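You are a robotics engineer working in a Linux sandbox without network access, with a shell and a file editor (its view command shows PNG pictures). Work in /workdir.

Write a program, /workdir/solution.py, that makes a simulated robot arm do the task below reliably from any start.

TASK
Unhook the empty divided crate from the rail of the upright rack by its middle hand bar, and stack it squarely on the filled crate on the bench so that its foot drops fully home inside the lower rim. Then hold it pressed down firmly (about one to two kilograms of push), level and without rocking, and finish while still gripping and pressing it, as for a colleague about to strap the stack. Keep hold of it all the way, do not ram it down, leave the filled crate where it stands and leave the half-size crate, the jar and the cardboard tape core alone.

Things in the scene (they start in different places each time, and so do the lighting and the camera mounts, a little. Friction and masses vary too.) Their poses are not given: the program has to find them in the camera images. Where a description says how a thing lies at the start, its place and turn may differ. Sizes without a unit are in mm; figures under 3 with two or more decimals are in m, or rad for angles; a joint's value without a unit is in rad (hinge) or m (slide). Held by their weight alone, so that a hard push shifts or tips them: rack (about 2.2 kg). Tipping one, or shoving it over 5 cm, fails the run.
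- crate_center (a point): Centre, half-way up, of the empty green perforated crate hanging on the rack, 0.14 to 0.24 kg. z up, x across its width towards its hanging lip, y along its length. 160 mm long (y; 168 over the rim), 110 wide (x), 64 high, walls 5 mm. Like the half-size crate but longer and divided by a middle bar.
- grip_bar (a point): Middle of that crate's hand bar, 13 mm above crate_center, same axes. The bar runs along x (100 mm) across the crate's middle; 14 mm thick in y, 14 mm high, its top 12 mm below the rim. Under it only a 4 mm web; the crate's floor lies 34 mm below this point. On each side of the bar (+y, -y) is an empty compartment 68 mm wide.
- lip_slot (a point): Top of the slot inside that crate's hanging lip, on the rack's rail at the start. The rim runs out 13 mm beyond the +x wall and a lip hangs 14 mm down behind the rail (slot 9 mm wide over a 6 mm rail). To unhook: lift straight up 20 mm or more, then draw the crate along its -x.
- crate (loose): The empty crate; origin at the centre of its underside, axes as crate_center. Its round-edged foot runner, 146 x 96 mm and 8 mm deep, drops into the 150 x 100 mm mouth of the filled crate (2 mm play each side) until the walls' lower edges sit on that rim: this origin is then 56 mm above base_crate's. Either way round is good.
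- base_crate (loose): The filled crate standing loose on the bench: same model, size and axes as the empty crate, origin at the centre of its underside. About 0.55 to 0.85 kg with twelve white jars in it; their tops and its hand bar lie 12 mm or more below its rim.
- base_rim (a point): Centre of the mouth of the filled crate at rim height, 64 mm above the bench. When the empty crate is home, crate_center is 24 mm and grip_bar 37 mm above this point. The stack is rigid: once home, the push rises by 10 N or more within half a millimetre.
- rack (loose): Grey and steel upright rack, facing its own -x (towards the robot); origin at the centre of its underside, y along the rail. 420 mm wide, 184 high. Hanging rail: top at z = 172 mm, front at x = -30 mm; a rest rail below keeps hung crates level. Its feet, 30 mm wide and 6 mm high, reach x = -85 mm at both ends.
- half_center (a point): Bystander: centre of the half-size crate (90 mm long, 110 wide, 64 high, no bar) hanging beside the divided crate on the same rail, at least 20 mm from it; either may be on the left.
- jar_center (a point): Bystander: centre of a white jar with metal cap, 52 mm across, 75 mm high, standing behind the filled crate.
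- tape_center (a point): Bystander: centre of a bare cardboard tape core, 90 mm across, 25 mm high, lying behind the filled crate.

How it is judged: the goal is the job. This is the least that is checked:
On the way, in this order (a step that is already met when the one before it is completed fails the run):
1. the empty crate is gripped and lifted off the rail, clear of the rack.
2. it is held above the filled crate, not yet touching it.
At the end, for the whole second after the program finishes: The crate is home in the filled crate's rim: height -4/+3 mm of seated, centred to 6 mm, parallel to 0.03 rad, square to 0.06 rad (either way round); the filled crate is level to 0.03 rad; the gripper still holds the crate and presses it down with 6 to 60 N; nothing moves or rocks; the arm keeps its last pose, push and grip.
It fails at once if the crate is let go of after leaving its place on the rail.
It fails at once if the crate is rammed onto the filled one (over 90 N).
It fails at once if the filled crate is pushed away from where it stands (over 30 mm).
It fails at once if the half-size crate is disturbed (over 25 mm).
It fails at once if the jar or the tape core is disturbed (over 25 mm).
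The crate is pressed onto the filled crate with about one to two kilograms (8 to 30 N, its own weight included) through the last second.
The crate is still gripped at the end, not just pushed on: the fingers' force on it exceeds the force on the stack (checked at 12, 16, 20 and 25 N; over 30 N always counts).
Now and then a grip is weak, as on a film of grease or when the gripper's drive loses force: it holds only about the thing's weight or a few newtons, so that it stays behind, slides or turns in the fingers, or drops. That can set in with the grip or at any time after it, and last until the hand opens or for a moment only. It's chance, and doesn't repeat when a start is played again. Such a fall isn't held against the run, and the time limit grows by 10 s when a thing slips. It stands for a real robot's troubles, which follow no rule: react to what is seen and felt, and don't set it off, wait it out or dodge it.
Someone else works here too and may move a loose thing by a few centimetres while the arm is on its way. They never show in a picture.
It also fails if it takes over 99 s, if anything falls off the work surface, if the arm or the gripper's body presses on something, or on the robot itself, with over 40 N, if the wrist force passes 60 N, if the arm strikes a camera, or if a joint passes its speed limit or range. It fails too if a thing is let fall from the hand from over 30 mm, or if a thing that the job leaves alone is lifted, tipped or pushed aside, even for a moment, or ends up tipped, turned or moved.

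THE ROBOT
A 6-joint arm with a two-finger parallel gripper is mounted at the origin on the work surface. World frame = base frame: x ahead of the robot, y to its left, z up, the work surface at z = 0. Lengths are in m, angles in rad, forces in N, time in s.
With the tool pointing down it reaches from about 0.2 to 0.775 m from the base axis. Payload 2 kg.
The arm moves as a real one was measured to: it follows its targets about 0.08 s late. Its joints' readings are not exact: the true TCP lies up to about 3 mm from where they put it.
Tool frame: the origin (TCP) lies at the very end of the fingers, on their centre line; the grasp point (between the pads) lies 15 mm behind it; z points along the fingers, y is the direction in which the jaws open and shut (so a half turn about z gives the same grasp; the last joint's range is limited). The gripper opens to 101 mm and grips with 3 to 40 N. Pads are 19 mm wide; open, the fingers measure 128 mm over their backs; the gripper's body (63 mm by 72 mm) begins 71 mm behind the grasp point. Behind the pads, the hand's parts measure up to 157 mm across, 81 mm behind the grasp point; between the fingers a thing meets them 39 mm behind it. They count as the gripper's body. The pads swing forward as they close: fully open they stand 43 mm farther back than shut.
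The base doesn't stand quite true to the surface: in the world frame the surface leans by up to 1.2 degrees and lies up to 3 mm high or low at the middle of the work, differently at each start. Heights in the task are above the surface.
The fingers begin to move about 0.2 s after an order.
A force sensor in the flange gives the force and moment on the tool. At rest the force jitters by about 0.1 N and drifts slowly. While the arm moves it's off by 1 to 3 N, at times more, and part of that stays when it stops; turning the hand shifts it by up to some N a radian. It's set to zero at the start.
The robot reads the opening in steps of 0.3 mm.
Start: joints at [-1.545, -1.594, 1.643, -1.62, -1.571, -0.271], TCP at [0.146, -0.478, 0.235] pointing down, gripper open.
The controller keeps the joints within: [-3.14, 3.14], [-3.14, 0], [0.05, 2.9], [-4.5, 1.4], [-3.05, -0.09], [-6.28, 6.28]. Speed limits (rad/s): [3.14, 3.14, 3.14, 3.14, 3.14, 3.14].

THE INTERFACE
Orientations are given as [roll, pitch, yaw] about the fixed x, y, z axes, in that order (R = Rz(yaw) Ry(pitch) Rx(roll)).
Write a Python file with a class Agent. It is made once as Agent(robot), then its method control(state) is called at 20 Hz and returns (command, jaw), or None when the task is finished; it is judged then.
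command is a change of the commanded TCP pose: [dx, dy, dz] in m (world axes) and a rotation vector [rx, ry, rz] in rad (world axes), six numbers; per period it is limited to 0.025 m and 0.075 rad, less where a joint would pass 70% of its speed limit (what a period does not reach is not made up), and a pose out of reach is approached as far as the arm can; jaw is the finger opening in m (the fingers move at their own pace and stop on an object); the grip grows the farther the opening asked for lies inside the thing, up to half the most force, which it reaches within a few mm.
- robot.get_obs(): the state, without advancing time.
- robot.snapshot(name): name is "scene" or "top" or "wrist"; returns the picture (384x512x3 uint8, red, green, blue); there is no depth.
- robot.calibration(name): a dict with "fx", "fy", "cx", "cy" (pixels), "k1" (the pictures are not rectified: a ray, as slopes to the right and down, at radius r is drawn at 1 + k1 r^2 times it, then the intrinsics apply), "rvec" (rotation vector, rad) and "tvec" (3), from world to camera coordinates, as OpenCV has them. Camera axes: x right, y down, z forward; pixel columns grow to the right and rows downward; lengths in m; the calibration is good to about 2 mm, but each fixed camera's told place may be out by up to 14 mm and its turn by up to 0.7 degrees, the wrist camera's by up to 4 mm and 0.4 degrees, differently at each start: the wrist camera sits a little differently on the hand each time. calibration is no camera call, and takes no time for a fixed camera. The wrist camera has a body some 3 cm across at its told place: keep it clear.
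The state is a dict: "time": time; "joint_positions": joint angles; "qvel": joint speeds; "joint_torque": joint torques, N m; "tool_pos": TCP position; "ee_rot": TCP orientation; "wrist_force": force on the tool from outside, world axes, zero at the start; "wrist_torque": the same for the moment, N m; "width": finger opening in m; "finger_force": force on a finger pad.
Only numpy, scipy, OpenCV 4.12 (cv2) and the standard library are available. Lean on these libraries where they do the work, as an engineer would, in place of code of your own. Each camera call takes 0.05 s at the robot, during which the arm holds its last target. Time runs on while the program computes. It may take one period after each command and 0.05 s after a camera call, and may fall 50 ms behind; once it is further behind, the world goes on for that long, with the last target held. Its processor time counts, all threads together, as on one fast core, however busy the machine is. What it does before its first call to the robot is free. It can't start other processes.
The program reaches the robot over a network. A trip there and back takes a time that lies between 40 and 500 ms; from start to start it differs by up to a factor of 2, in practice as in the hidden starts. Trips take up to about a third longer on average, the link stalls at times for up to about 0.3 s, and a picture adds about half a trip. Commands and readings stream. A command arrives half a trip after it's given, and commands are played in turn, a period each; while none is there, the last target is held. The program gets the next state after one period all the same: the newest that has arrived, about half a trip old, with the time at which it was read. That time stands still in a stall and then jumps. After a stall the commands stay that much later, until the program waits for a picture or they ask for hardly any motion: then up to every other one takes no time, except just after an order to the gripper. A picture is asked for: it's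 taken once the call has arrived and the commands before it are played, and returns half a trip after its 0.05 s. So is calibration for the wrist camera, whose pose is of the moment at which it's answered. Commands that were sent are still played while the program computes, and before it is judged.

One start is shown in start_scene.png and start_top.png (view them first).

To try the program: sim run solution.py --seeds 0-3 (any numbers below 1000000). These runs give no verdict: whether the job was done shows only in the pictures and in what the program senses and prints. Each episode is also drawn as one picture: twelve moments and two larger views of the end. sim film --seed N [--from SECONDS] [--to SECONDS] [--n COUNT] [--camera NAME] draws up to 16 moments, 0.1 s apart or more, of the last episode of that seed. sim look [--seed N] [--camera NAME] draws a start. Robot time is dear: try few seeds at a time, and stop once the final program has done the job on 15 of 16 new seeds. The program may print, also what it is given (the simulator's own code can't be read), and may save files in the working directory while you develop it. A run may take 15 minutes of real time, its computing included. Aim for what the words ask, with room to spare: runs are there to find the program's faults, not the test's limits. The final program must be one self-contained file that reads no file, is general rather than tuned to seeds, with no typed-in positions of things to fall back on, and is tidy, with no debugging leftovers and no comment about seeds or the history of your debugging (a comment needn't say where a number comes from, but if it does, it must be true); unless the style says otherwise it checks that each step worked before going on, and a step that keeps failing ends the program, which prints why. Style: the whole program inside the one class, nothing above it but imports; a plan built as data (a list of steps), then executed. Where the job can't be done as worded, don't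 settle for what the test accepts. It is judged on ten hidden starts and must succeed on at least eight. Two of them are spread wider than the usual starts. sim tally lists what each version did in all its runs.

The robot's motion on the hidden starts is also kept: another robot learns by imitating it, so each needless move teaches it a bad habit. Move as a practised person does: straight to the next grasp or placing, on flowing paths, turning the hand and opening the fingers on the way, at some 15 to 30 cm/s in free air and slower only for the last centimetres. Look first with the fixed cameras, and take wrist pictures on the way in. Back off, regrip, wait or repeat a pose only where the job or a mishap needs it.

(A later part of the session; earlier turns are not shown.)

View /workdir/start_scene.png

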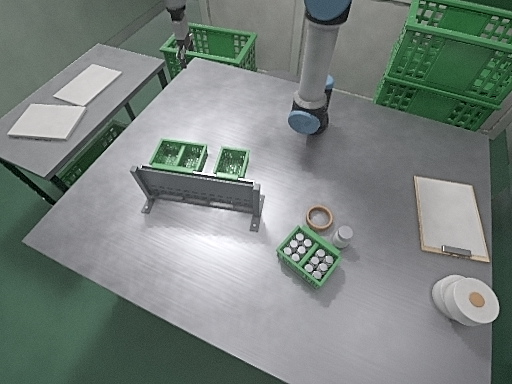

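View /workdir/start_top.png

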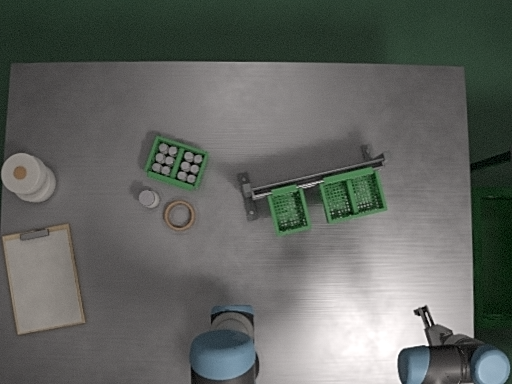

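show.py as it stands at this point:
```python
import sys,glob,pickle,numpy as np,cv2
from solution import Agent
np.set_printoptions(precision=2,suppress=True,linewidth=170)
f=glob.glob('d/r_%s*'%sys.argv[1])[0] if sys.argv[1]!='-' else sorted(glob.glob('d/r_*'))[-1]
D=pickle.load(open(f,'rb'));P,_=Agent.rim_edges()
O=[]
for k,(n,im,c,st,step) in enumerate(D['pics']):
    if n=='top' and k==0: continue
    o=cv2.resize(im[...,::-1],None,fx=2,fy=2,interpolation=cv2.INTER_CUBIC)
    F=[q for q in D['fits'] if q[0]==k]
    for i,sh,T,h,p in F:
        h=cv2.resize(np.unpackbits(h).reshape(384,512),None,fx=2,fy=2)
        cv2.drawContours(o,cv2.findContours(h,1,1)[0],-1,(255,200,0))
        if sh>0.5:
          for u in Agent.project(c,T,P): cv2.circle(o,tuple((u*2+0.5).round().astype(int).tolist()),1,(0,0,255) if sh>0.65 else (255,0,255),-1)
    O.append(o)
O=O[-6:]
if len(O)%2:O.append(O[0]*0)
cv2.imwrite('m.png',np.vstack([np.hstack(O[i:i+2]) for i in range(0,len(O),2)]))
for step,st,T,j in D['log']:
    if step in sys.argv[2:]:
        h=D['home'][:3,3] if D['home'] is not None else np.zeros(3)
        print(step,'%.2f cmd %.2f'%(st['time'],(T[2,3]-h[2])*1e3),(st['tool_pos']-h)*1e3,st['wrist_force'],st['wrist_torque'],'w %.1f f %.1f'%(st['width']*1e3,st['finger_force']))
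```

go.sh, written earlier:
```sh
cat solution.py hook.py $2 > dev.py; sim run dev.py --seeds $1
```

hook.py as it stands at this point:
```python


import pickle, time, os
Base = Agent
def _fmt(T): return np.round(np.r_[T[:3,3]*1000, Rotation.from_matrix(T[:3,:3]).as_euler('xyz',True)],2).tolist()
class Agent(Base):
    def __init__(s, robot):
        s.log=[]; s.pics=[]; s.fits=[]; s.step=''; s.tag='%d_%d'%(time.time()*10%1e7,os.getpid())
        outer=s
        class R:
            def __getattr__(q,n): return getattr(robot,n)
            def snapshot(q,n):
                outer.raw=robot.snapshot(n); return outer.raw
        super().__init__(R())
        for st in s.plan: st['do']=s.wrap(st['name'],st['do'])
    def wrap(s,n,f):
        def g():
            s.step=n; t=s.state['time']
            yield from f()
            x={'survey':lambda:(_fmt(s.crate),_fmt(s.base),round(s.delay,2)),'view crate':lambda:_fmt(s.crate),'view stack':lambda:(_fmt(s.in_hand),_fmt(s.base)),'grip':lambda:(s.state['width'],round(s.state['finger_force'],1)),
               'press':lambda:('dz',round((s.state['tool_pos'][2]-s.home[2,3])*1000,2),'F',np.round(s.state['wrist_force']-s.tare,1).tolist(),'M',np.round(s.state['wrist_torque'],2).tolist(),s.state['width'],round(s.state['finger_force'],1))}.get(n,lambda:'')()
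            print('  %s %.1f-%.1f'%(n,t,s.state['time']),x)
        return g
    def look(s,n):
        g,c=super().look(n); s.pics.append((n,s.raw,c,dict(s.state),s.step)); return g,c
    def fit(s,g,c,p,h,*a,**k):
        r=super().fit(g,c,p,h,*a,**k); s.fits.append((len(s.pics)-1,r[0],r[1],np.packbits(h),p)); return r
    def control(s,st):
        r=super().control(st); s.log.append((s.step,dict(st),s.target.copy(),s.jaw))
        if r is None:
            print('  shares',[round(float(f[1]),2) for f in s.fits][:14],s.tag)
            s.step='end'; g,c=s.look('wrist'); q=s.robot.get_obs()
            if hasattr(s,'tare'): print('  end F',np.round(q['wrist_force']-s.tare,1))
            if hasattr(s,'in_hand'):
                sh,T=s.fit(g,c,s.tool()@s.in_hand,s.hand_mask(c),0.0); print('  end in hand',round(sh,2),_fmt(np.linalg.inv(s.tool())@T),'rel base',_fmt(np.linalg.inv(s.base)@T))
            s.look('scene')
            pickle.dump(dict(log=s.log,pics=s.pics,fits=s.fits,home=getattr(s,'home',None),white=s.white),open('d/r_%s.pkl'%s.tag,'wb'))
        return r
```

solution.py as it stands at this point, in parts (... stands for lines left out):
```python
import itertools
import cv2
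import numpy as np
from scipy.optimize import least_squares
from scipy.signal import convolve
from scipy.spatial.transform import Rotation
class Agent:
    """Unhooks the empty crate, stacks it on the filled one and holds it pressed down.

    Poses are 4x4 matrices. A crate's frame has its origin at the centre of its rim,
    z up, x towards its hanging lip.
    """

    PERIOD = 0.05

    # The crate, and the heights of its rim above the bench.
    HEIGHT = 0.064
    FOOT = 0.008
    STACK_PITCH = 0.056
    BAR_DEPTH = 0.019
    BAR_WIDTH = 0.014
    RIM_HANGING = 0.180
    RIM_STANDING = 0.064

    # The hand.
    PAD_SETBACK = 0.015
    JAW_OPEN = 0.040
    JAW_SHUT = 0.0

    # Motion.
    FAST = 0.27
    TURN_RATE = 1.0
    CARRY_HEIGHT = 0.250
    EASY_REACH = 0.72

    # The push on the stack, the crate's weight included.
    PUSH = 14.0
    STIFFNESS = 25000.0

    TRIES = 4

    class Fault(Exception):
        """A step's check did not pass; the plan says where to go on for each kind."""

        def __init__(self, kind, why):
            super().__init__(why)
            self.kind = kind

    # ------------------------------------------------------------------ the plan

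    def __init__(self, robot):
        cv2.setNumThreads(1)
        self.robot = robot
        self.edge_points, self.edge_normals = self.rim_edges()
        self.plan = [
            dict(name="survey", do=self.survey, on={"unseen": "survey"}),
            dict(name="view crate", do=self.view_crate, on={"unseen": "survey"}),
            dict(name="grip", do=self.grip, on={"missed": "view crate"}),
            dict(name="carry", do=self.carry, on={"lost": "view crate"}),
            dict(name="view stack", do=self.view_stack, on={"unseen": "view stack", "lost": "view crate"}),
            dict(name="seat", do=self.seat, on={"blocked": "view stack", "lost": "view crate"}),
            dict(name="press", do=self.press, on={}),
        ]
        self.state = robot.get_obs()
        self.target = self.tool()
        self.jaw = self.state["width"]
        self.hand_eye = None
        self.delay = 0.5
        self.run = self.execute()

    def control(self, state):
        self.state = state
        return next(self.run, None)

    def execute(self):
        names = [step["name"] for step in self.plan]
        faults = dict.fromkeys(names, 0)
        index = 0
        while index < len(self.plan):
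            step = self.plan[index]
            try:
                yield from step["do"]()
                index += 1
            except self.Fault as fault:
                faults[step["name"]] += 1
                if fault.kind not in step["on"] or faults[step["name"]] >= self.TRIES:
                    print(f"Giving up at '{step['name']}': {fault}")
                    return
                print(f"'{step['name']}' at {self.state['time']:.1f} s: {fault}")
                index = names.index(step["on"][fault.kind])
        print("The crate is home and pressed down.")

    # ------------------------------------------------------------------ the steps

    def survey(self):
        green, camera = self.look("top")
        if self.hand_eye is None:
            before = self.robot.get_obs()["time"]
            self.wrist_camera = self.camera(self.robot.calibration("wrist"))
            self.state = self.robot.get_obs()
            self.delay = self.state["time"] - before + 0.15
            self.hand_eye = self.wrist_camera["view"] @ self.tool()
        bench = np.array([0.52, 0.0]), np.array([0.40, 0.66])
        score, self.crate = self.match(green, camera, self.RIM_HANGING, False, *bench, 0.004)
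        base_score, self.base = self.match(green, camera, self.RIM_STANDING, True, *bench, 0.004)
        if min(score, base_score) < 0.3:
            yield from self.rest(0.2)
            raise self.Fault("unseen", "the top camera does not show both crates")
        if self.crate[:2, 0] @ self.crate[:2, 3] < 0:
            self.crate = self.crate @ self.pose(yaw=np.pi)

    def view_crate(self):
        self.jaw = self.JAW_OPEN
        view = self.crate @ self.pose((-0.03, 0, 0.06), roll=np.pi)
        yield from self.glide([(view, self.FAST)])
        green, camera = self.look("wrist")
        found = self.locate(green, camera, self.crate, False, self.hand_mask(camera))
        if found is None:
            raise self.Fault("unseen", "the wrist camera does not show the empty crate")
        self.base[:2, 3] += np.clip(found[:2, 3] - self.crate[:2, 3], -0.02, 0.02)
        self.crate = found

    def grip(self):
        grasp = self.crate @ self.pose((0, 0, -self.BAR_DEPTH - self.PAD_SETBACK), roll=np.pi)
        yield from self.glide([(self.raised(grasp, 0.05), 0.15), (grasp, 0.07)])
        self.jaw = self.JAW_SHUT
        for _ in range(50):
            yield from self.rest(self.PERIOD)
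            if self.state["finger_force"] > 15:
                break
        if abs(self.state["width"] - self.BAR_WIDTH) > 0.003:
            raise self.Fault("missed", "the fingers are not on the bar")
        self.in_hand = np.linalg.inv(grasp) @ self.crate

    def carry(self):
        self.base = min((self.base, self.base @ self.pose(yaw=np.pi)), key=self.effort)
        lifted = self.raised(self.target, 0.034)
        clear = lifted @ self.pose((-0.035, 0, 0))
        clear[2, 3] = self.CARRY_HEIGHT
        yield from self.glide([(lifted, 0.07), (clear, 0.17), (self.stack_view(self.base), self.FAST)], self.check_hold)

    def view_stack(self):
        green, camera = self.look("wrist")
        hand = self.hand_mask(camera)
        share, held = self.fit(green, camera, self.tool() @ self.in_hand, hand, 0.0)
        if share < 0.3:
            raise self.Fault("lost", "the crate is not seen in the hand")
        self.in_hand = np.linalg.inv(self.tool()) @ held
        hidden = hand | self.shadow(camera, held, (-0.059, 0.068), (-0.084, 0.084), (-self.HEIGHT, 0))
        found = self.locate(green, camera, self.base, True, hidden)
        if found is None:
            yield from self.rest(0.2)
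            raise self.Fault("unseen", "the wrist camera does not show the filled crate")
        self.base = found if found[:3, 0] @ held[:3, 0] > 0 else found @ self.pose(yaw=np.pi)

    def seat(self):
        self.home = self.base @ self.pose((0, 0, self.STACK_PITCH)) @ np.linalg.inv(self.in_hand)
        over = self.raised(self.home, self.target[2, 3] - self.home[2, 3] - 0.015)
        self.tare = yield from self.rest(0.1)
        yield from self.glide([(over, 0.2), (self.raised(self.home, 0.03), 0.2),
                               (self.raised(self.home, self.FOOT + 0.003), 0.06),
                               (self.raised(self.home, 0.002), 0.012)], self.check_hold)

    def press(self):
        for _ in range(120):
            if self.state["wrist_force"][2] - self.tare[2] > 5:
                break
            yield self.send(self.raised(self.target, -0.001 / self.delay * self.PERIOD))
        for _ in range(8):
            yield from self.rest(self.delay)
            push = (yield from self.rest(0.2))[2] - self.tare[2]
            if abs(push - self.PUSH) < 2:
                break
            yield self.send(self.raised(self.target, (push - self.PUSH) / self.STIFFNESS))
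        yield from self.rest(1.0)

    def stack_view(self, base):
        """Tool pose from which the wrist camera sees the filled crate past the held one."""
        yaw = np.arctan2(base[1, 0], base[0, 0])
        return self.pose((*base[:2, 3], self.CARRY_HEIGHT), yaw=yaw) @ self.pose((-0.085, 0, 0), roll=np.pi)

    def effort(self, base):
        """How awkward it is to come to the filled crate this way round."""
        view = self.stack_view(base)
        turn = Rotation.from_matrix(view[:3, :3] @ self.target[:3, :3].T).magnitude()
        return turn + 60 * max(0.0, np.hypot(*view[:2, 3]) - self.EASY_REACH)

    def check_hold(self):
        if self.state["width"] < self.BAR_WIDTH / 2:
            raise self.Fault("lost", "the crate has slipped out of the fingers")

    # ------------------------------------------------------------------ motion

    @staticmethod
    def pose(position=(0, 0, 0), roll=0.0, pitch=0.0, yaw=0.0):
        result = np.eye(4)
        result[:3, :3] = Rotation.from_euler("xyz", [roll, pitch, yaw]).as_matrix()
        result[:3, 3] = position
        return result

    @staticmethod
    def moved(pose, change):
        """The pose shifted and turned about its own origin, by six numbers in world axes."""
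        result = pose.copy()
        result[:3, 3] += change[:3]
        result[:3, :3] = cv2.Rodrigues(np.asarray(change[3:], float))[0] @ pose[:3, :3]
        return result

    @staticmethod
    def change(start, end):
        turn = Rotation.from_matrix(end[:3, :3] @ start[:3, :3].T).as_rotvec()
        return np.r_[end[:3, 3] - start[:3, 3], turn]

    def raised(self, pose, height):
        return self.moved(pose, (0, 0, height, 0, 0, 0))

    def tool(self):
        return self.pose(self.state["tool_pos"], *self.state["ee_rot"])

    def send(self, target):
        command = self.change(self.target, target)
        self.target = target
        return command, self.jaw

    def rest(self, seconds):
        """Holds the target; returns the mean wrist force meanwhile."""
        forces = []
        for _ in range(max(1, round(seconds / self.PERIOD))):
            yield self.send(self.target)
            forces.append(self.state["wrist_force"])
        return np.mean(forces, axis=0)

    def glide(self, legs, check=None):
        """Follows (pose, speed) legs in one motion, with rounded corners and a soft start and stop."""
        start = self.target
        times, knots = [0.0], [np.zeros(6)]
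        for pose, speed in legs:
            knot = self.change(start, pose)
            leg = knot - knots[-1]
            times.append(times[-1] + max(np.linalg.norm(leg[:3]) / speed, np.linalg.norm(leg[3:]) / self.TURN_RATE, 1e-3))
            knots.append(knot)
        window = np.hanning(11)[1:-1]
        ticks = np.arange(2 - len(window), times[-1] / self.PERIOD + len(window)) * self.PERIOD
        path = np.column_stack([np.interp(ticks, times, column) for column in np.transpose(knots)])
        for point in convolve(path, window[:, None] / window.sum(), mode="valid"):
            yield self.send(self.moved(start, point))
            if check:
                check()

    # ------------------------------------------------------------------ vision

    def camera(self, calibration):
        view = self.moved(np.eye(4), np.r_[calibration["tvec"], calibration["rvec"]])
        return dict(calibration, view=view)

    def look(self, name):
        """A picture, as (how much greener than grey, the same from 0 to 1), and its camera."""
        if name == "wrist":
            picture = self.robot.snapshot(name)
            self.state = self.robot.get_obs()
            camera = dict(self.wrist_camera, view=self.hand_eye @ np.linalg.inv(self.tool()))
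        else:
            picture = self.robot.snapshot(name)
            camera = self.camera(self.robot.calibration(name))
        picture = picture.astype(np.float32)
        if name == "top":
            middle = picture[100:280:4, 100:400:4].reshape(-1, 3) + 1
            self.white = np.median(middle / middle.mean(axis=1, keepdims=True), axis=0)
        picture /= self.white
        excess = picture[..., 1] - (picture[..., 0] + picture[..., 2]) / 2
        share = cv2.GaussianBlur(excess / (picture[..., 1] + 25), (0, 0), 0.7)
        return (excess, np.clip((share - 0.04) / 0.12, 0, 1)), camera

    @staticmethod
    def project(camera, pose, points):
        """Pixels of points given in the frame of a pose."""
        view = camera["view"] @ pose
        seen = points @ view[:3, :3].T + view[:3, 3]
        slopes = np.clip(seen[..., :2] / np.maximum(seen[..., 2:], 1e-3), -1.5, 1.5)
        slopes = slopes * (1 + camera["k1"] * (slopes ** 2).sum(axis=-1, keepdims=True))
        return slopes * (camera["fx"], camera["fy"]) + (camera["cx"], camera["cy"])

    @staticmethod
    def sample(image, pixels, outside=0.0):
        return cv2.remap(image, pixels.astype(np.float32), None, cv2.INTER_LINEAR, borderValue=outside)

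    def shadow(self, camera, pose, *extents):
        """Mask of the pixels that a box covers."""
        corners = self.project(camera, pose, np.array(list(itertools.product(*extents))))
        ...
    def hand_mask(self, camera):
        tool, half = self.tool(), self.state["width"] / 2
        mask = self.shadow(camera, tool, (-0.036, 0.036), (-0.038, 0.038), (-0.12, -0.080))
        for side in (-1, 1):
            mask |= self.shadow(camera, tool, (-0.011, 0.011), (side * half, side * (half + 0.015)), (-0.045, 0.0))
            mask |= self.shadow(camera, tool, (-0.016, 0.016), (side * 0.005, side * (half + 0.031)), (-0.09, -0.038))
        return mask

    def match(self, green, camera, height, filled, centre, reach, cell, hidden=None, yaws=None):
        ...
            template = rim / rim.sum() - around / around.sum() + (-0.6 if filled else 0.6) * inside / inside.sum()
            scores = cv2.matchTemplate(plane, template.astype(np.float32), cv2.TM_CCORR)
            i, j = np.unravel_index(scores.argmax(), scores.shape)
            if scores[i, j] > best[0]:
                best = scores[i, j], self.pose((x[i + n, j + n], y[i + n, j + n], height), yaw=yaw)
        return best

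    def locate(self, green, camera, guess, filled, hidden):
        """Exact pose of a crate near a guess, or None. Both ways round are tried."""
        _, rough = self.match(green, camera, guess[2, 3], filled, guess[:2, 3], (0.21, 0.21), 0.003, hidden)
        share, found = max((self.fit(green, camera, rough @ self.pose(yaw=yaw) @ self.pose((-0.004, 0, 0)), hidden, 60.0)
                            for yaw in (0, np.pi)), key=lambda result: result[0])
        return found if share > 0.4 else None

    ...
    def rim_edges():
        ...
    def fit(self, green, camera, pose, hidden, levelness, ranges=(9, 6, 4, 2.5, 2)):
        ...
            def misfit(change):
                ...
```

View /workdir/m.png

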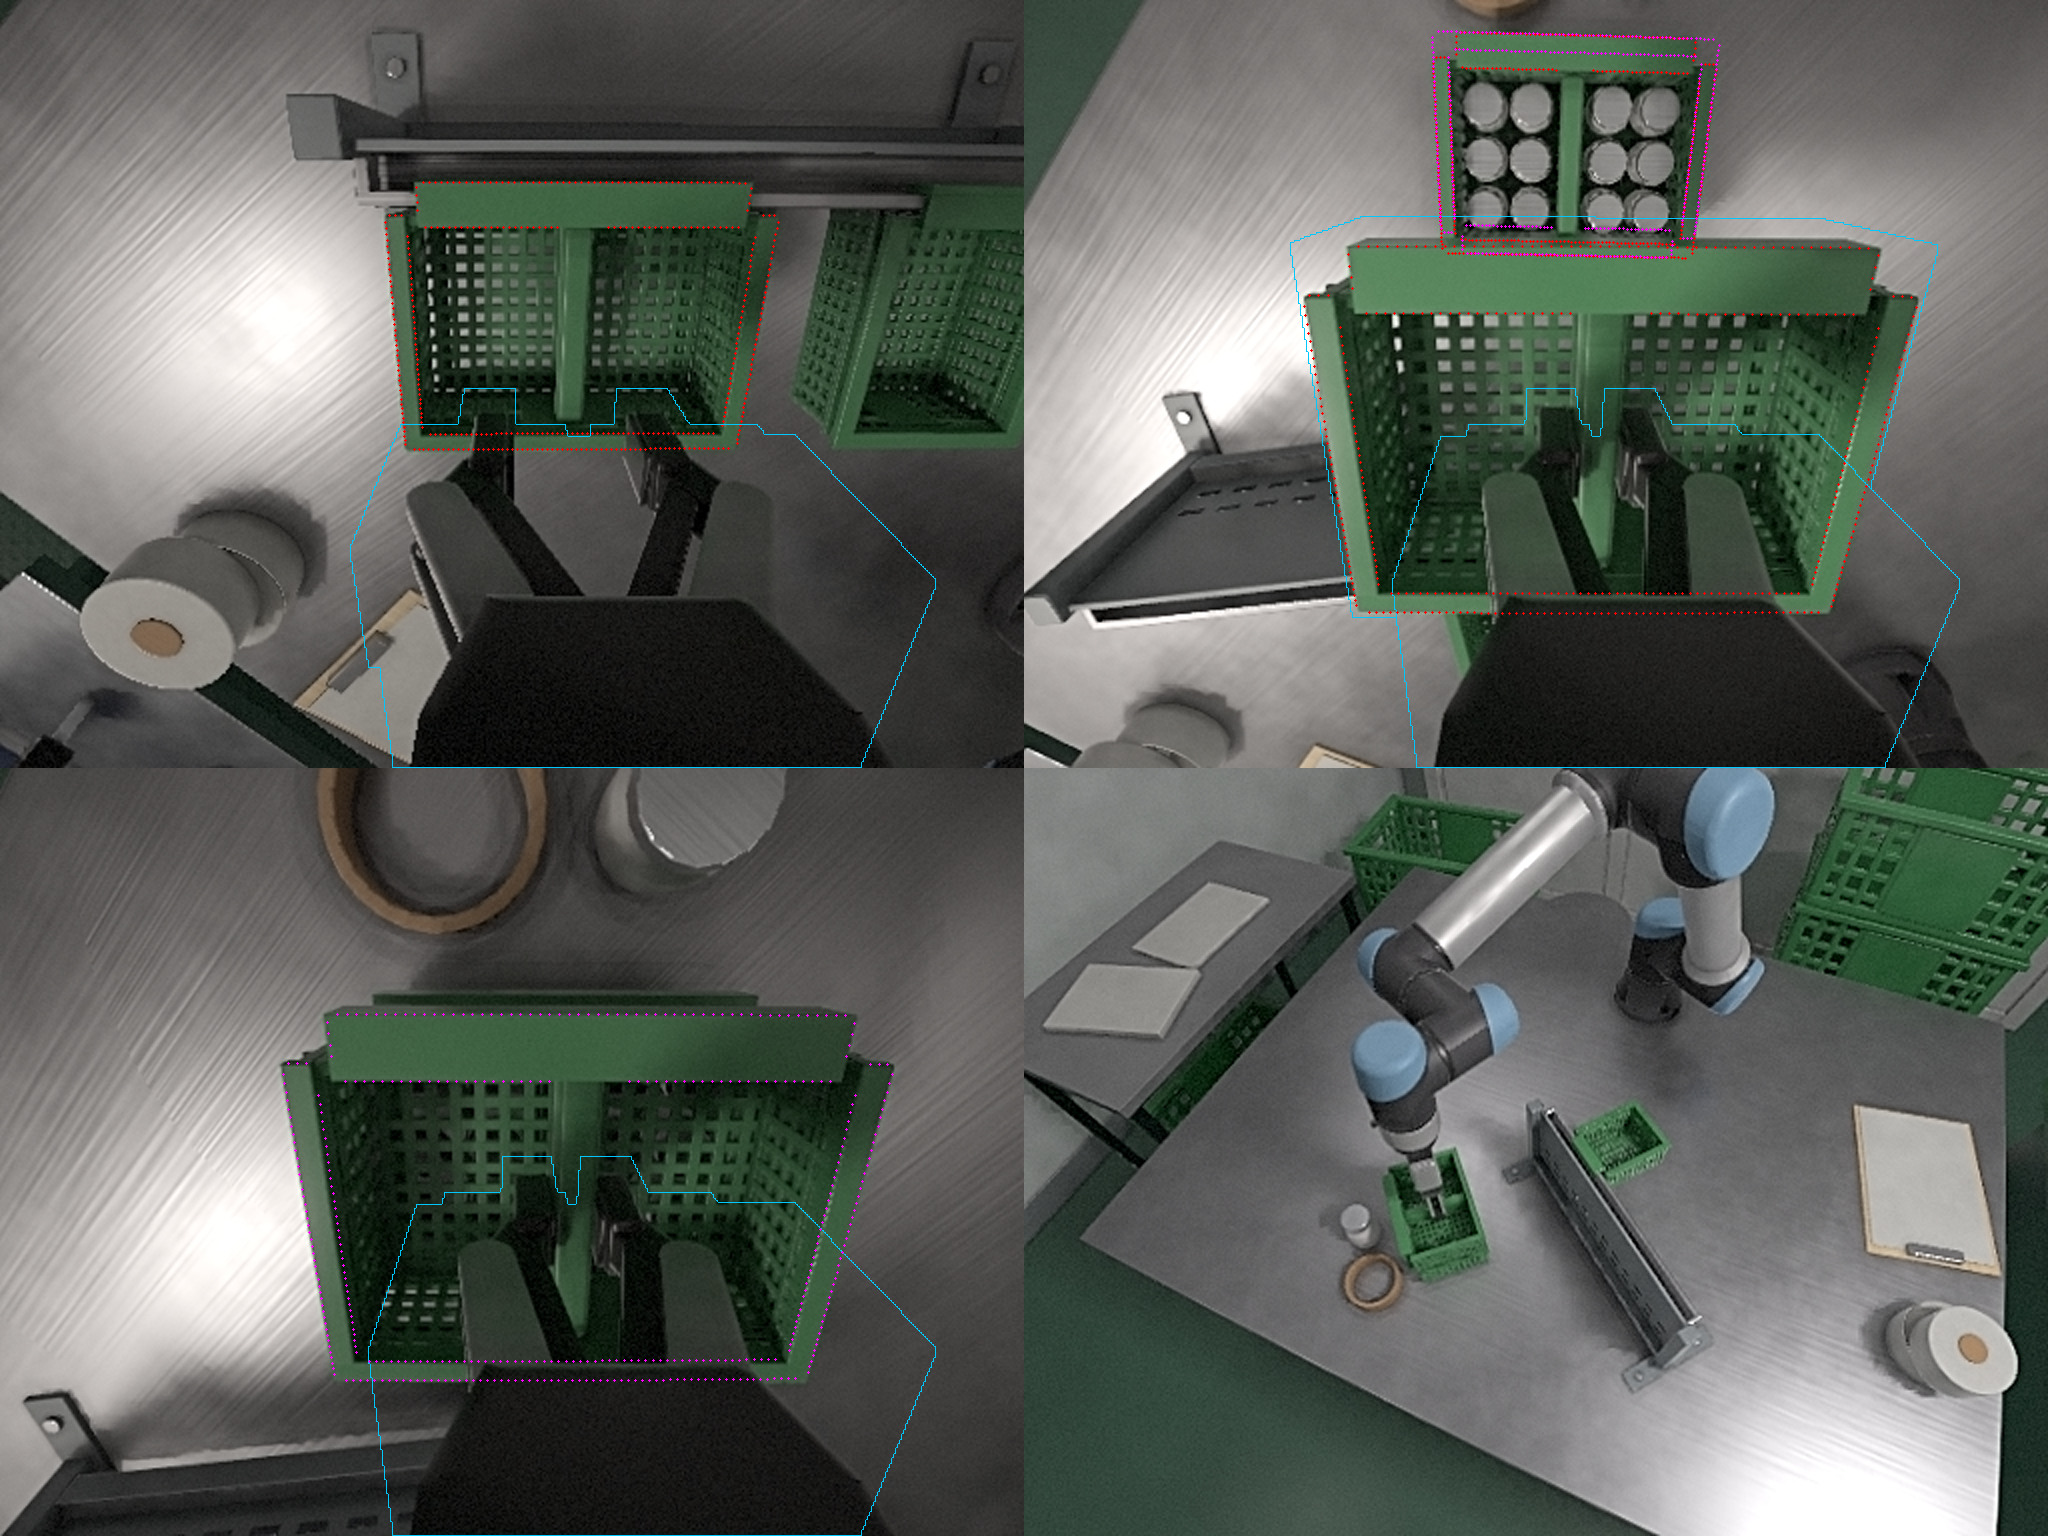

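```bash
cd /workdir; python3 - <<'E'
s=open('solution.py').read()
a=s.index('    PERIOD = 0.05'); b=s.index('    # ------------------------------------------------------------------ motion')
s=s[:a]+'''    PERIOD = 0.05

    # The crate; depths are below its rim.
    HEIGHT = 0.064
    FOOT = 0.008
    STACK_PITCH = 0.056
    BAR_WIDTH = 0.014
    FLOOR_DEPTH = 0.053
    GRIP_DEPTH = 0.038

    # Heights of a crate's rim above the bench.
    RIM_HANGING = 0.180
    RIM_STACKED = 0.120
    RIM_STANDING = 0.064

    # The hand.
    JAW_OPEN = 0.040
    JAW_SHUT = 0.0
    FIRM_GRIP = 15.0

    # Motion.
    FAST = 0.27
    TURN_RATE = 1.0
    CARRY_HEIGHT = 0.255
    EASY_REACH = 0.72

    # The push on the stack, the crate's weight included, and how arm and stack give under it (N/m).
    PUSH = 14.0
    PUSH_BAND = 1.5
    STIFFNESS = 16000.0

    TRIES = 4

    class Fault(Exception):
        """A step's check did not pass; the plan says where to go on for each kind."""

        def __init__(self, kind, why):
            super().__init__(why)
            self.kind = kind

    # ------------------------------------------------------------------ the plan

    def __init__(self, robot):
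        cv2.setNumThreads(1)
        self.robot = robot
        self.edge_points, self.edge_normals = self.rim_edges()
        self.plan = [
            dict(name="survey", do=self.survey, on={"unseen": "survey"}),
            dict(name="view crate", do=self.view_crate, on={"unseen": "survey"}),
            dict(name="grip", do=self.grip, on={"missed": "view crate", "blocked": "view crate"}),
            dict(name="carry", do=self.carry, on={"lost": "view crate"}),
            dict(name="view stack", do=self.view_stack, on={"unseen": "view stack", "lost": "view crate"}),
            dict(name="seat", do=self.seat, on={"blocked": "view stack", "lost": "view crate"}),
            dict(name="press", do=self.press, on={"blocked": "view stack", "lost": "view crate", "weak": "press"}),
        ]
        self.state = robot.get_obs()
        self.target = self.parked = self.tool()
        self.jaw = self.state["width"]
        self.white = self.wrist_camera = self.hand_eye = None
        self.delay = None       # from giving a command to reading its effect
        self.crate = None       # the empty crate, before it is gripped
        self.base = None        # the filled crate
        self.in_hand = None     # the empty crate in the tool frame
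        self.home = None        # the tool pose that seats it
        self.tare = None        # wrist force with nothing touched
        self.run = self.execute()

    def control(self, state):
        self.state = state
        return next(self.run, None)

    def execute(self):
        names = [step["name"] for step in self.plan]
        faults = dict.fromkeys(names, 0)
        index = 0
        while index < len(self.plan):
            step = self.plan[index]
            try:
                yield from step["do"]()
                index += 1
            except self.Fault as fault:
                faults[step["name"]] += 1
                if fault.kind not in step["on"] or faults[step["name"]] >= self.TRIES:
                    print(f"Giving up at '{step['name']}': {fault}")
                    return
                print(f"'{step['name']}' at {self.state['time']:.1f} s: {fault}")
                index = names.index(step["on"][fault.kind])
        print("The crate is home and pressed down.")

    # ------------------------------------------------------------------ the steps

    def survey(self):
        """Finds both crates roughly with the top camera, the arm out of its view."""
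        if self.hand_eye is None:
            self.meet_wrist_camera()
        else:
            yield from self.travel(self.parked)
        green, camera = self.look("top")
        bench = (0.52, 0.0), (0.42, 0.68)
        score, self.crate = self.match(green, camera, self.RIM_HANGING, False, *bench, 0.004)
        base_score, self.base = self.match(green, camera, self.RIM_STANDING, True, *bench, 0.004)
        if min(score, base_score) < 0.5:
            raise self.Fault("unseen", "the top camera does not show both crates")
        if self.crate[:2, 0] @ self.crate[:2, 3] < 0:
            self.crate = self.crate @ self.pose(yaw=np.pi)

    def view_crate(self):
        """Measures the empty crate from above it: on the rail or, after a fall, lower down."""
        self.jaw = self.JAW_OPEN
        yield from self.travel(self.level(self.crate, max(self.crate[2, 3], self.RIM_HANGING) + 0.06, 0.035))
        green, camera = self.look("wrist")
        hand = self.hand_mask(camera)
        best, found = 0.0, None
        for height in (self.RIM_HANGING, self.RIM_STANDING, self.RIM_STACKED):
            share, pose = self.locate(green, camera, self.crate[:2, 3], height, False, hand)
            if share > best:
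                best, found = share, pose
            if best > 0.55:
                break
        if best < 0.35:
            raise self.Fault("unseen", "the wrist camera does not show the empty crate upright")
        self.crate = found

    def grip(self):
        """Lowers the fingers on either side of the hand bar and shuts them."""
        grasp = self.crate @ self.pose((0, 0, -self.GRIP_DEPTH), roll=np.pi)
        if grasp[:3, 0] @ self.target[:3, 0] < 0:
            grasp = grasp @ self.pose(yaw=np.pi)
        legs = [(self.raised(grasp, 0.05), 0.15), (grasp, 0.07)]
        if self.crate[2, 3] < self.RIM_HANGING - 0.03:
            legs.insert(0, (self.raised(grasp, self.target[2, 3] - grasp[2, 3] - 0.01), self.FAST))
        self.tare = self.state["wrist_force"]
        yield from self.glide(legs, self.check_free)
        if not (yield from self.shut(self.check_free)):
            raise self.Fault("missed", "the grip is weak")
        if abs(self.state["width"] - self.BAR_WIDTH) > 0.003:
            raise self.Fault("missed", "the fingers are not on the bar")
        self.in_hand = np.linalg.inv(grasp) @ self.crate

    def carry(self):
        """Lifts the lip off the rail, draws back and flies over the rack towards the filled crate."""
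        self.base = min((self.base, self.base @ self.pose(yaw=np.pi)), key=self.effort)
        lifted = self.raised(self.target, 0.034)
        clear = self.raised(lifted, self.CARRY_HEIGHT - lifted[2, 3])
        if self.crate[2, 3] > self.RIM_HANGING - 0.03:
            clear[:2, 3] -= 0.035 * self.crate[:2, 0]
        yield from self.glide([(lifted, 0.07), (clear, 0.17), (self.stack_view(self.base), self.FAST)], self.check_hold)

    def view_stack(self):
        """Measures the held and the filled crate in one picture, so that the camera's errors cancel."""
        yield from self.travel(self.stack_view(self.base), self.check_hold)
        green, camera = self.look("wrist")
        self.check_hold()
        hand = self.hand_mask(camera)
        held = self.locate_held(green, camera, hand)
        self.in_hand = np.linalg.inv(self.tool()) @ held
        hidden = (hand | self.shadow(camera, held, (-0.059, 0.068), (-0.084, 0.084), (-0.022, 0))
                  | self.shadow(camera, held, (-0.055, 0.055), (-0.080, 0.080), (-self.HEIGHT, 0)))
        share, found = self.locate(green, camera, self.base[:2, 3], self.RIM_STANDING, True, hidden)
        if share < 0.4:
            self.base = self.base @ self.pose((-0.025, 0, 0))
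            raise self.Fault("unseen", "the wrist camera does not show the filled crate")
        self.base = found if found[:3, 0] @ self.target[:3, 0] > 0 else found @ self.pose(yaw=np.pi)

    def seat(self):
        """Comes down over the filled crate and eases the foot into its mouth."""
        turn = 0.0 if self.in_hand[0, 0] > 0 else np.pi
        self.home = self.base @ self.pose((0, 0, self.STACK_PITCH), yaw=turn) @ np.linalg.inv(self.in_hand)
        self.tare = self.state["wrist_force"]
        yield from self.glide([(self.raised(self.home, self.target[2, 3] - self.home[2, 3] - 0.02), 0.2),
                               (self.raised(self.home, 0.03), 0.2),
                               (self.raised(self.home, self.FOOT + 0.003), 0.07),
                               (self.raised(self.home, 0.003), min(0.012, 0.003 / self.delay))], self.check_entry)

    def press(self):
        """Feels for the seat, then trims the push until it is right and steady."""
        if self.state["finger_force"] < self.FIRM_GRIP and self.height() < 0.004:
            yield from self.renew_grip()
        yield from self.feel(0.001, 3.0)
        for _ in range(12):
            force = yield from self.settled_force()
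            self.check_hold()
            if self.height() > 0.0045 and force[2] > self.PUSH / 2:
                raise self.Fault("blocked", "the crate stands too high to be home")
            if self.state["finger_force"] < self.FIRM_GRIP:
                raise self.Fault("weak", "the grip has lost its force")
            if abs(force[2] - self.PUSH) < self.PUSH_BAND:
                return
            if self.height() < -0.002 and force[2] < self.PUSH / 2:
                # The fingers slide down the bar: follow until they hold or their tips meet the floor.
                yield from self.feel(0.0015, self.PUSH / 2)
            else:
                trim = (force - (0, 0, self.PUSH)) / self.STIFFNESS * (0.3, 0.3, 1)
                yield self.send(self.moved(self.target, np.r_[trim, 0, 0, 0]))
        raise self.Fault("weak", "the push does not hold")

    # ------------------------------------------------------------------ helpers of the steps

    def level(self, crate, height, setback):
        """Tool pose pointing straight down, in line with a crate and set back from it."""
        yaw = np.arctan2(crate[1, 0], crate[0, 0])
        return self.pose((*crate[:2, 3], height), yaw=yaw) @ self.pose((-setback, 0, 0), roll=np.pi)

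    def stack_view(self, base):
        """Tool pose from which the wrist camera sees the filled crate past the held one."""
        return self.level(base, self.CARRY_HEIGHT, 0.085)

    def effort(self, base):
        """How awkward it is to come to the filled crate this way round."""
        view = self.stack_view(base)
        turn = np.linalg.norm(self.change(self.target, view)[3:])
        return turn + 60 * max(0.0, np.hypot(*view[:2, 3]) - self.EASY_REACH)

    def height(self):
        """How far the tool is above the pose that seats the crate."""
        return self.state["tool_pos"][2] - self.home[2, 3]

    def force(self):
        return self.state["wrist_force"] - self.tare

    def check_free(self):
        if np.linalg.norm(self.force()) > 12:
            raise self.Fault("blocked", "the fingers have met something")

    def check_hold(self):
        if self.state["width"] < self.BAR_WIDTH / 2 and self.state["finger_force"] < 1e9:
            self.crate = self.tool() @ self.pose((0, 0, -self.GRIP_DEPTH), roll=np.pi)
            raise self.Fault("lost", "the crate has slipped out of the fingers")

    def check_entry(self):
        self.check_hold()
        if self.force()[2] > 8 and self.height() > 0.0045:
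            raise self.Fault("blocked", "the foot has met the rim")

    def shut(self, check=None):
        """Shuts the fingers; returns whether they grip firmly."""
        self.jaw = self.JAW_SHUT
        for _ in range(round((self.delay + 1.2) / self.PERIOD)):
            yield self.send(self.target)
            if check:
                check()
            if self.state["finger_force"] > self.FIRM_GRIP:
                return True
        return False

    def renew_grip(self):
        """Eases the fingers and shuts them again, while the crate stands home in the stack."""
        self.jaw = self.state["width"] + 0.006
        yield from self.rest(0.25)
        yield from self.shut()

    def feel(self, lead, push):
        """Creeps down until a push is felt, never more than about `lead` ahead of the readings."""
        while self.force()[2] < push:
            self.check_hold()
            if self.height() < -0.04:
                raise self.Fault("void", "nothing is felt under the crate")
            yield self.send(self.raised(self.target, -lead / self.delay * self.PERIOD))

    def settled_force(self):
        """The force from the stack, once all commands are played and it has stopped changing."""
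        yield from self.rest(self.delay - 0.1)
        force = yield from self.rest(0.15)
        for _ in range(10):
            before, force = force, (yield from self.rest(0.15))
            if abs(force[2] - before[2]) < 0.4:
                break
        return force - self.tare

'''+s[b:]
s=s.replace('''            yield self.send(self.moved(start, point))
            if check:
                check()
''','''            previous = self.target
            yield self.send(self.moved(start, point))
            try:
                if check:
                    check()
            except self.Fault as fault:
                if fault.kind == "blocked":
                    yield from self.recoil()
                else:
                    pace = self.change(previous, self.target)
                    for share in (0.8, 0.6, 0.4, 0.2):
                        yield self.send(self.moved(self.target, pace * share))
                raise

    def recoil(self):
        """Takes back at once the commands that ran on past a contact."""
        back = np.clip(self.state["tool_pos"][2] + 0.002 - self.target[2, 3], 0, 0.05)
        for _ in range(3):
            yield self.send(self.raised(self.target, back / 3))

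    def travel(self, goal, check=None):
        """Goes to a pose above everything on the bench, rising first if need be, and steadies for a picture."""
        legs = [(goal, self.FAST)]
        if self.target[2, 3] < self.RIM_HANGING + 0.045:
            legs.insert(0, (self.raised(self.target, goal[2, 3] - 0.015 - self.target[2, 3]), 0.15))
        if np.abs(self.change(self.target, goal)).max() > 1e-4:
            yield from self.glide(legs, check)
        yield from self.rest(0.1)
''')
s=s.replace('''    def look(self, name):''','''    def meet_wrist_camera(self):
        """Notes where the camera sits on the resting hand, and how long the link takes to answer."""
        asked = self.state["time"]
        self.wrist_camera = self.camera(self.robot.calibration("wrist"))
        self.state = self.robot.get_obs()
        self.hand_eye = self.wrist_camera["view"] @ self.tool()
        self.delay = float(np.clip(self.state["time"] - asked + 0.2, 0.3, 0.8))

    def look(self, name):''')
a=s.index('    def locate('); b=s.index('    @staticmethod\n    def rim_edges')
s=s[:a]+'''    def locate(self, green, camera, centre, height, filled, hidden):
        """Share of agreeing edges and exact pose of a crate near a place. Both ways round are tried."""
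        _, rough = self.match(green, camera, height, filled, centre, (0.24, 0.24), 0.003, hidden)
        share, found = max((self.fit(green, camera, rough @ self.pose(yaw=yaw) @ self.pose((-0.004, 0, 0)), hidden, 60.0)
                            for yaw in (0, np.pi)), key=lambda result: result[0])
        x, y = np.mgrid[-0.04:0.041:0.004, -0.065:0.066:0.004]
        inside = self.project(camera, found, np.dstack([x, y, np.full_like(x, -0.012)]))
        visible = self.sample(hidden, inside, 1) == 0
        if not visible.any() or (self.sample(green[1], inside)[visible].mean() < 0.65) != filled:
            share = 0.0
        return share, found

    def locate_held(self, green, camera, hand):
        """Pose of the held crate, which may have slid or turned in the fingers."""
        tool = self.tool()
        share, held = self.fit(green, camera, tool @ self.in_hand, hand, 0.0)
        if share < 0.5:
            facing = self.pose(roll=np.pi, yaw=0.0 if self.in_hand[0, 0] > 0 else np.pi)
            guesses = [tool @ self.pose((0, 0, slide - 0.019), pitch=pitch) @ self.pose((0, 0, 0.019 - self.GRIP_DEPTH)) @ facing
                       for slide in (0.0, 0.01, 0.02) for pitch in np.radians(np.arange(-36, 37, 9))]
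            _, rough = max((self.fit(green, camera, guess, hand, 0.0, (12, 6, 3)) for guess in guesses), key=lambda result: result[0])
            share, held = max((share, held), self.fit(green, camera, rough, hand, 0.0), key=lambda result: result[0])
        if share < 0.25:
            raise self.Fault("unseen", "the crate cannot be made out in the hand")
        return held

'''+s[b:]
s=s.replace("(-0.016, 0.016), (side * 0.005, side * (half + 0.031)), (-0.09, -0.038)","(-0.011, 0.011), (side * 0.005, side * (half + 0.026)), (-0.09, -0.048)").replace("(-0.011, 0.011), (side * half, side * (half + 0.015)), (-0.045, 0.0)","(-0.009, 0.009), (side * half, side * (half + 0.014)), (-0.05, 0.0)").replace("(-0.036, 0.036), (-0.038, 0.038), (-0.12, -0.080)","(-0.032, 0.032), (-0.036, 0.036), (-0.12, -0.086)")
s=s.replace(' and self.state["finger_force"] < 1e9','')
open('solution.py','w').write(s)
E
sed -i "s/if hasattr(s,'tare')/if s.tare is not None/; s/if hasattr(s,'in_hand')/if s.in_hand is not None/; s/round((s.state\['tool_pos'\]\[2\]-s.home\[2,3\])\*1000,2)/round(float(s.height())*1000,2)/" hook.py
cat > x_deep.py <<'E'
Agent.GRIP_DEPTH=0.0515
E
sh go.sh 20 x_deep.py;  python3 show.py - ; cp m.png m0.png; sh go.sh 3-6
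```

View /workdir/m0.png

```text
seed 20: ran (17.84 s, 0.28 s of it while the program computed)
  peaks (forces smoothed over 0.04 s; joint_speed as a share of its limit): {'wrist_N': 11.08, 'joint_speed': 0.21}
  printed:
      survey 0.0-0.2 ([368.0, -368.0, 180.0, 0.0, 0.0, -18.0], [580.0, 368.0, 64.0, 0.0, 0.0, 58.0], 0.36)
      view crate 0.2-2.8 [362.08, -351.39, 181.58, 0.27, -0.73, -17.79]
      grip 2.8-5.2 (0.013632000000000002, 17.3)
      carry 5.2-9.2 
      view stack 9.2-9.8 ([0.0, 0.79, -51.59, 179.27, 0.05, 0.05], [589.34, 384.04, 62.62, -0.37, 0.42, 59.04])
      seat 9.8-12.8 
      press 12.8-15.4 ('dz', 2.05, 'F', [-3.2, -1.3, 12.7], 'M', [-0.63, 0.89, -0.16], 0.013348, 18.8)
    The crate is home and pressed down.
      shares [0.7, 0.5, 0.58, 0.48, 0.85] 2141395_5669
      end F [-3.1 -1.5 12.8]
      end in hand 0.65 [0.13, 0.68, -51.62, 179.09, -0.44, 0.17] rel base [0.27, -0.04, 58.08, -0.24, 0.42, -0.11]
seed 20 drawn, picture: /workdir/pics/film_5_20.png
1 run
seed 3: ran (20.67 s, 0.44 s of it while the program computed)
  peaks (forces smoothed over 0.04 s; joint_speed as a share of its limit): {'wrist_N': 3.06, 'joint_speed': 0.2}
  printed:
      survey 0.0-0.2 ([420.0, -432.0, 180.0, 0.0, 0.0, -2.0], [660.0, 84.0, 64.0, 0.0, 0.0, 26.0], 0.37)
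      view crate 0.2-3.1 [413.66, -421.93, 173.19, 0.14, -1.27, -1.28]
    'grip' at 5.5 s: the fingers have met something
      view crate 5.5-7.2 [413.52, -421.65, 172.96, 0.08, -1.25, -1.27]
    'grip' at 9.7 s: the fingers have met something
      view crate 9.7-11.5 [413.47, -421.38, 172.96, 0.09, -1.17, -1.28]
    'grip' at 13.9 s: the fingers have met something
      view crate 13.9-15.7 [413.43, -421.34, 172.91, 0.08, -1.21, -1.28]
    Giving up at 'grip': the fingers have met something
      shares [0.79, 0.57, 0.74, 0.54, 0.74, 0.56, 0.74, 0.57] 2141605_6456
      end F [-0.5  0.3  2.5]
seed 4: ran (20.83 s, 0.26 s of it while the program computed)
  peaks (forces smoothed over 0.04 s; joint_speed as a share of its limit): {'wrist_N': 12.09, 'joint_speed': 0.33}
  printed:
      survey 0.0-0.2 ([436.0, 356.0, 180.0, 0.0, 0.0, 10.0], [568.0, -184.0, 64.0, 0.0, 0.0, -18.0], 0.43)
      view crate 0.2-5.5 [437.42, 357.52, 176.85, 0.41, 0.27, 9.54]
      grip 5.5-8.0 (0.013632000000000002, 18.0)
      carry 8.0-11.4 
      view stack 11.4-12.2 ([-0.32, 0.89, -32.62, -179.76, -0.05, -0.02], [577.47, -187.11, 64.01, 0.02, 0.15, -18.3])
      seat 12.2-15.2 
      press 15.2-17.9 ('dz', 1.33, 'F', [-3.4, 0.9, 12.9], 'M', [0.38, 0.96, -0.03], 0.013064000000000001, 25.2)
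    The crate is home and pressed down.
      shares [0.73, 0.53, 0.72, 0.84, 0.63] 2141604_6459
      end F [-3.1  0.9 13. ]
      end in hand 0.71 [-0.28, 0.99, -32.64, -179.66, -0.29, 0.08] rel base [0.24, -0.19, 57.35, 0.07, 0.15, -0.1]
seed 5: ran (20.12 s, 0.44 s of it while the program computed)
  peaks (forces smoothed over 0.04 s; joint_speed as a share of its limit): {'wrist_N': 9.47, 'joint_speed': 0.18}
  printed:
      survey 0.0-0.1 ([408.0, -360.0, 180.0, 0.0, 0.0, -18.0], [652.0, 120.0, 64.0, 0.0, 0.0, -30.0], 0.35)
      view crate 0.1-2.7 [406.33, -370.79, 169.18, 0.86, 0.46, -20.56]
    'grip' at 5.1 s: the fingers have met something
      view crate 5.1-6.9 [405.99, -372.07, 168.91, 0.76, 0.47, -20.44]
    'grip' at 9.3 s: the fingers have met something
      view crate 9.3-11.1 [405.76, -373.45, 168.89, 0.73, 0.39, -20.33]
    'grip' at 13.5 s: the fingers have met something
      view crate 13.5-15.3 [405.57, -374.84, 168.72, 0.71, 0.53, -20.2]
    Giving up at 'grip': the fingers have met something
      shares [0.82, 0.53, 0.75, 0.51, 0.79, 0.51, 0.76, 0.52] 2141605_6458
      end F [1.6 2.9 4.2]
seed 6: ran (20.02 s, 0.28 s of it while the program computed)
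  peaks (forces smoothed over 0.04 s; joint_speed as a share of its limit): {'wrist_N': 10.64, 'joint_speed': 0.24}
  printed:
      survey 0.0-0.2 ([596.0, 248.0, 180.0, 0.0, 0.0, 6.0], [648.0, -236.0, 64.0, 0.0, 0.0, -38.0], 0.38)
      view crate 0.2-5.1 [597.05, 249.63, 183.11, 0.08, 0.49, 7.25]
      grip 5.1-7.5 (0.013348, 17.3)
      carry 7.5-10.5 
      view stack 10.5-11.2 ([-0.23, 2.09, -37.55, -179.27, 0.14, 0.13], [645.59, -231.6, 68.25, 0.26, 0.14, -39.15])
      seat 11.2-14.0 
      press 14.0-17.3 ('dz', 1.03, 'F', [-2.1, 0.9, 12.8], 'M', [0.49, 1.1, -0.03], 0.013348, 19.2)
    The crate is home and pressed down.
      shares [0.76, 0.58, 0.68, 0.88, 0.66] 2141606_6463
      end F [-2.2  0.7 12.7]
      end in hand 0.64 [-0.09, 2.09, -37.53, -179.24, -0.49, 0.08] rel base [0.34, 0.01, 57.01, 0.04, 0.54, 0.05]
seed 3 drawn, picture: /workdir/pics/film_9_3.png
seed 4 drawn, picture: /workdir/pics/film_9_4.png
seed 5 drawn, picture: /workdir/pics/film_9_5.png
seed 6 drawn, picture: /workdir/pics/film_9_6.png
4 run
```

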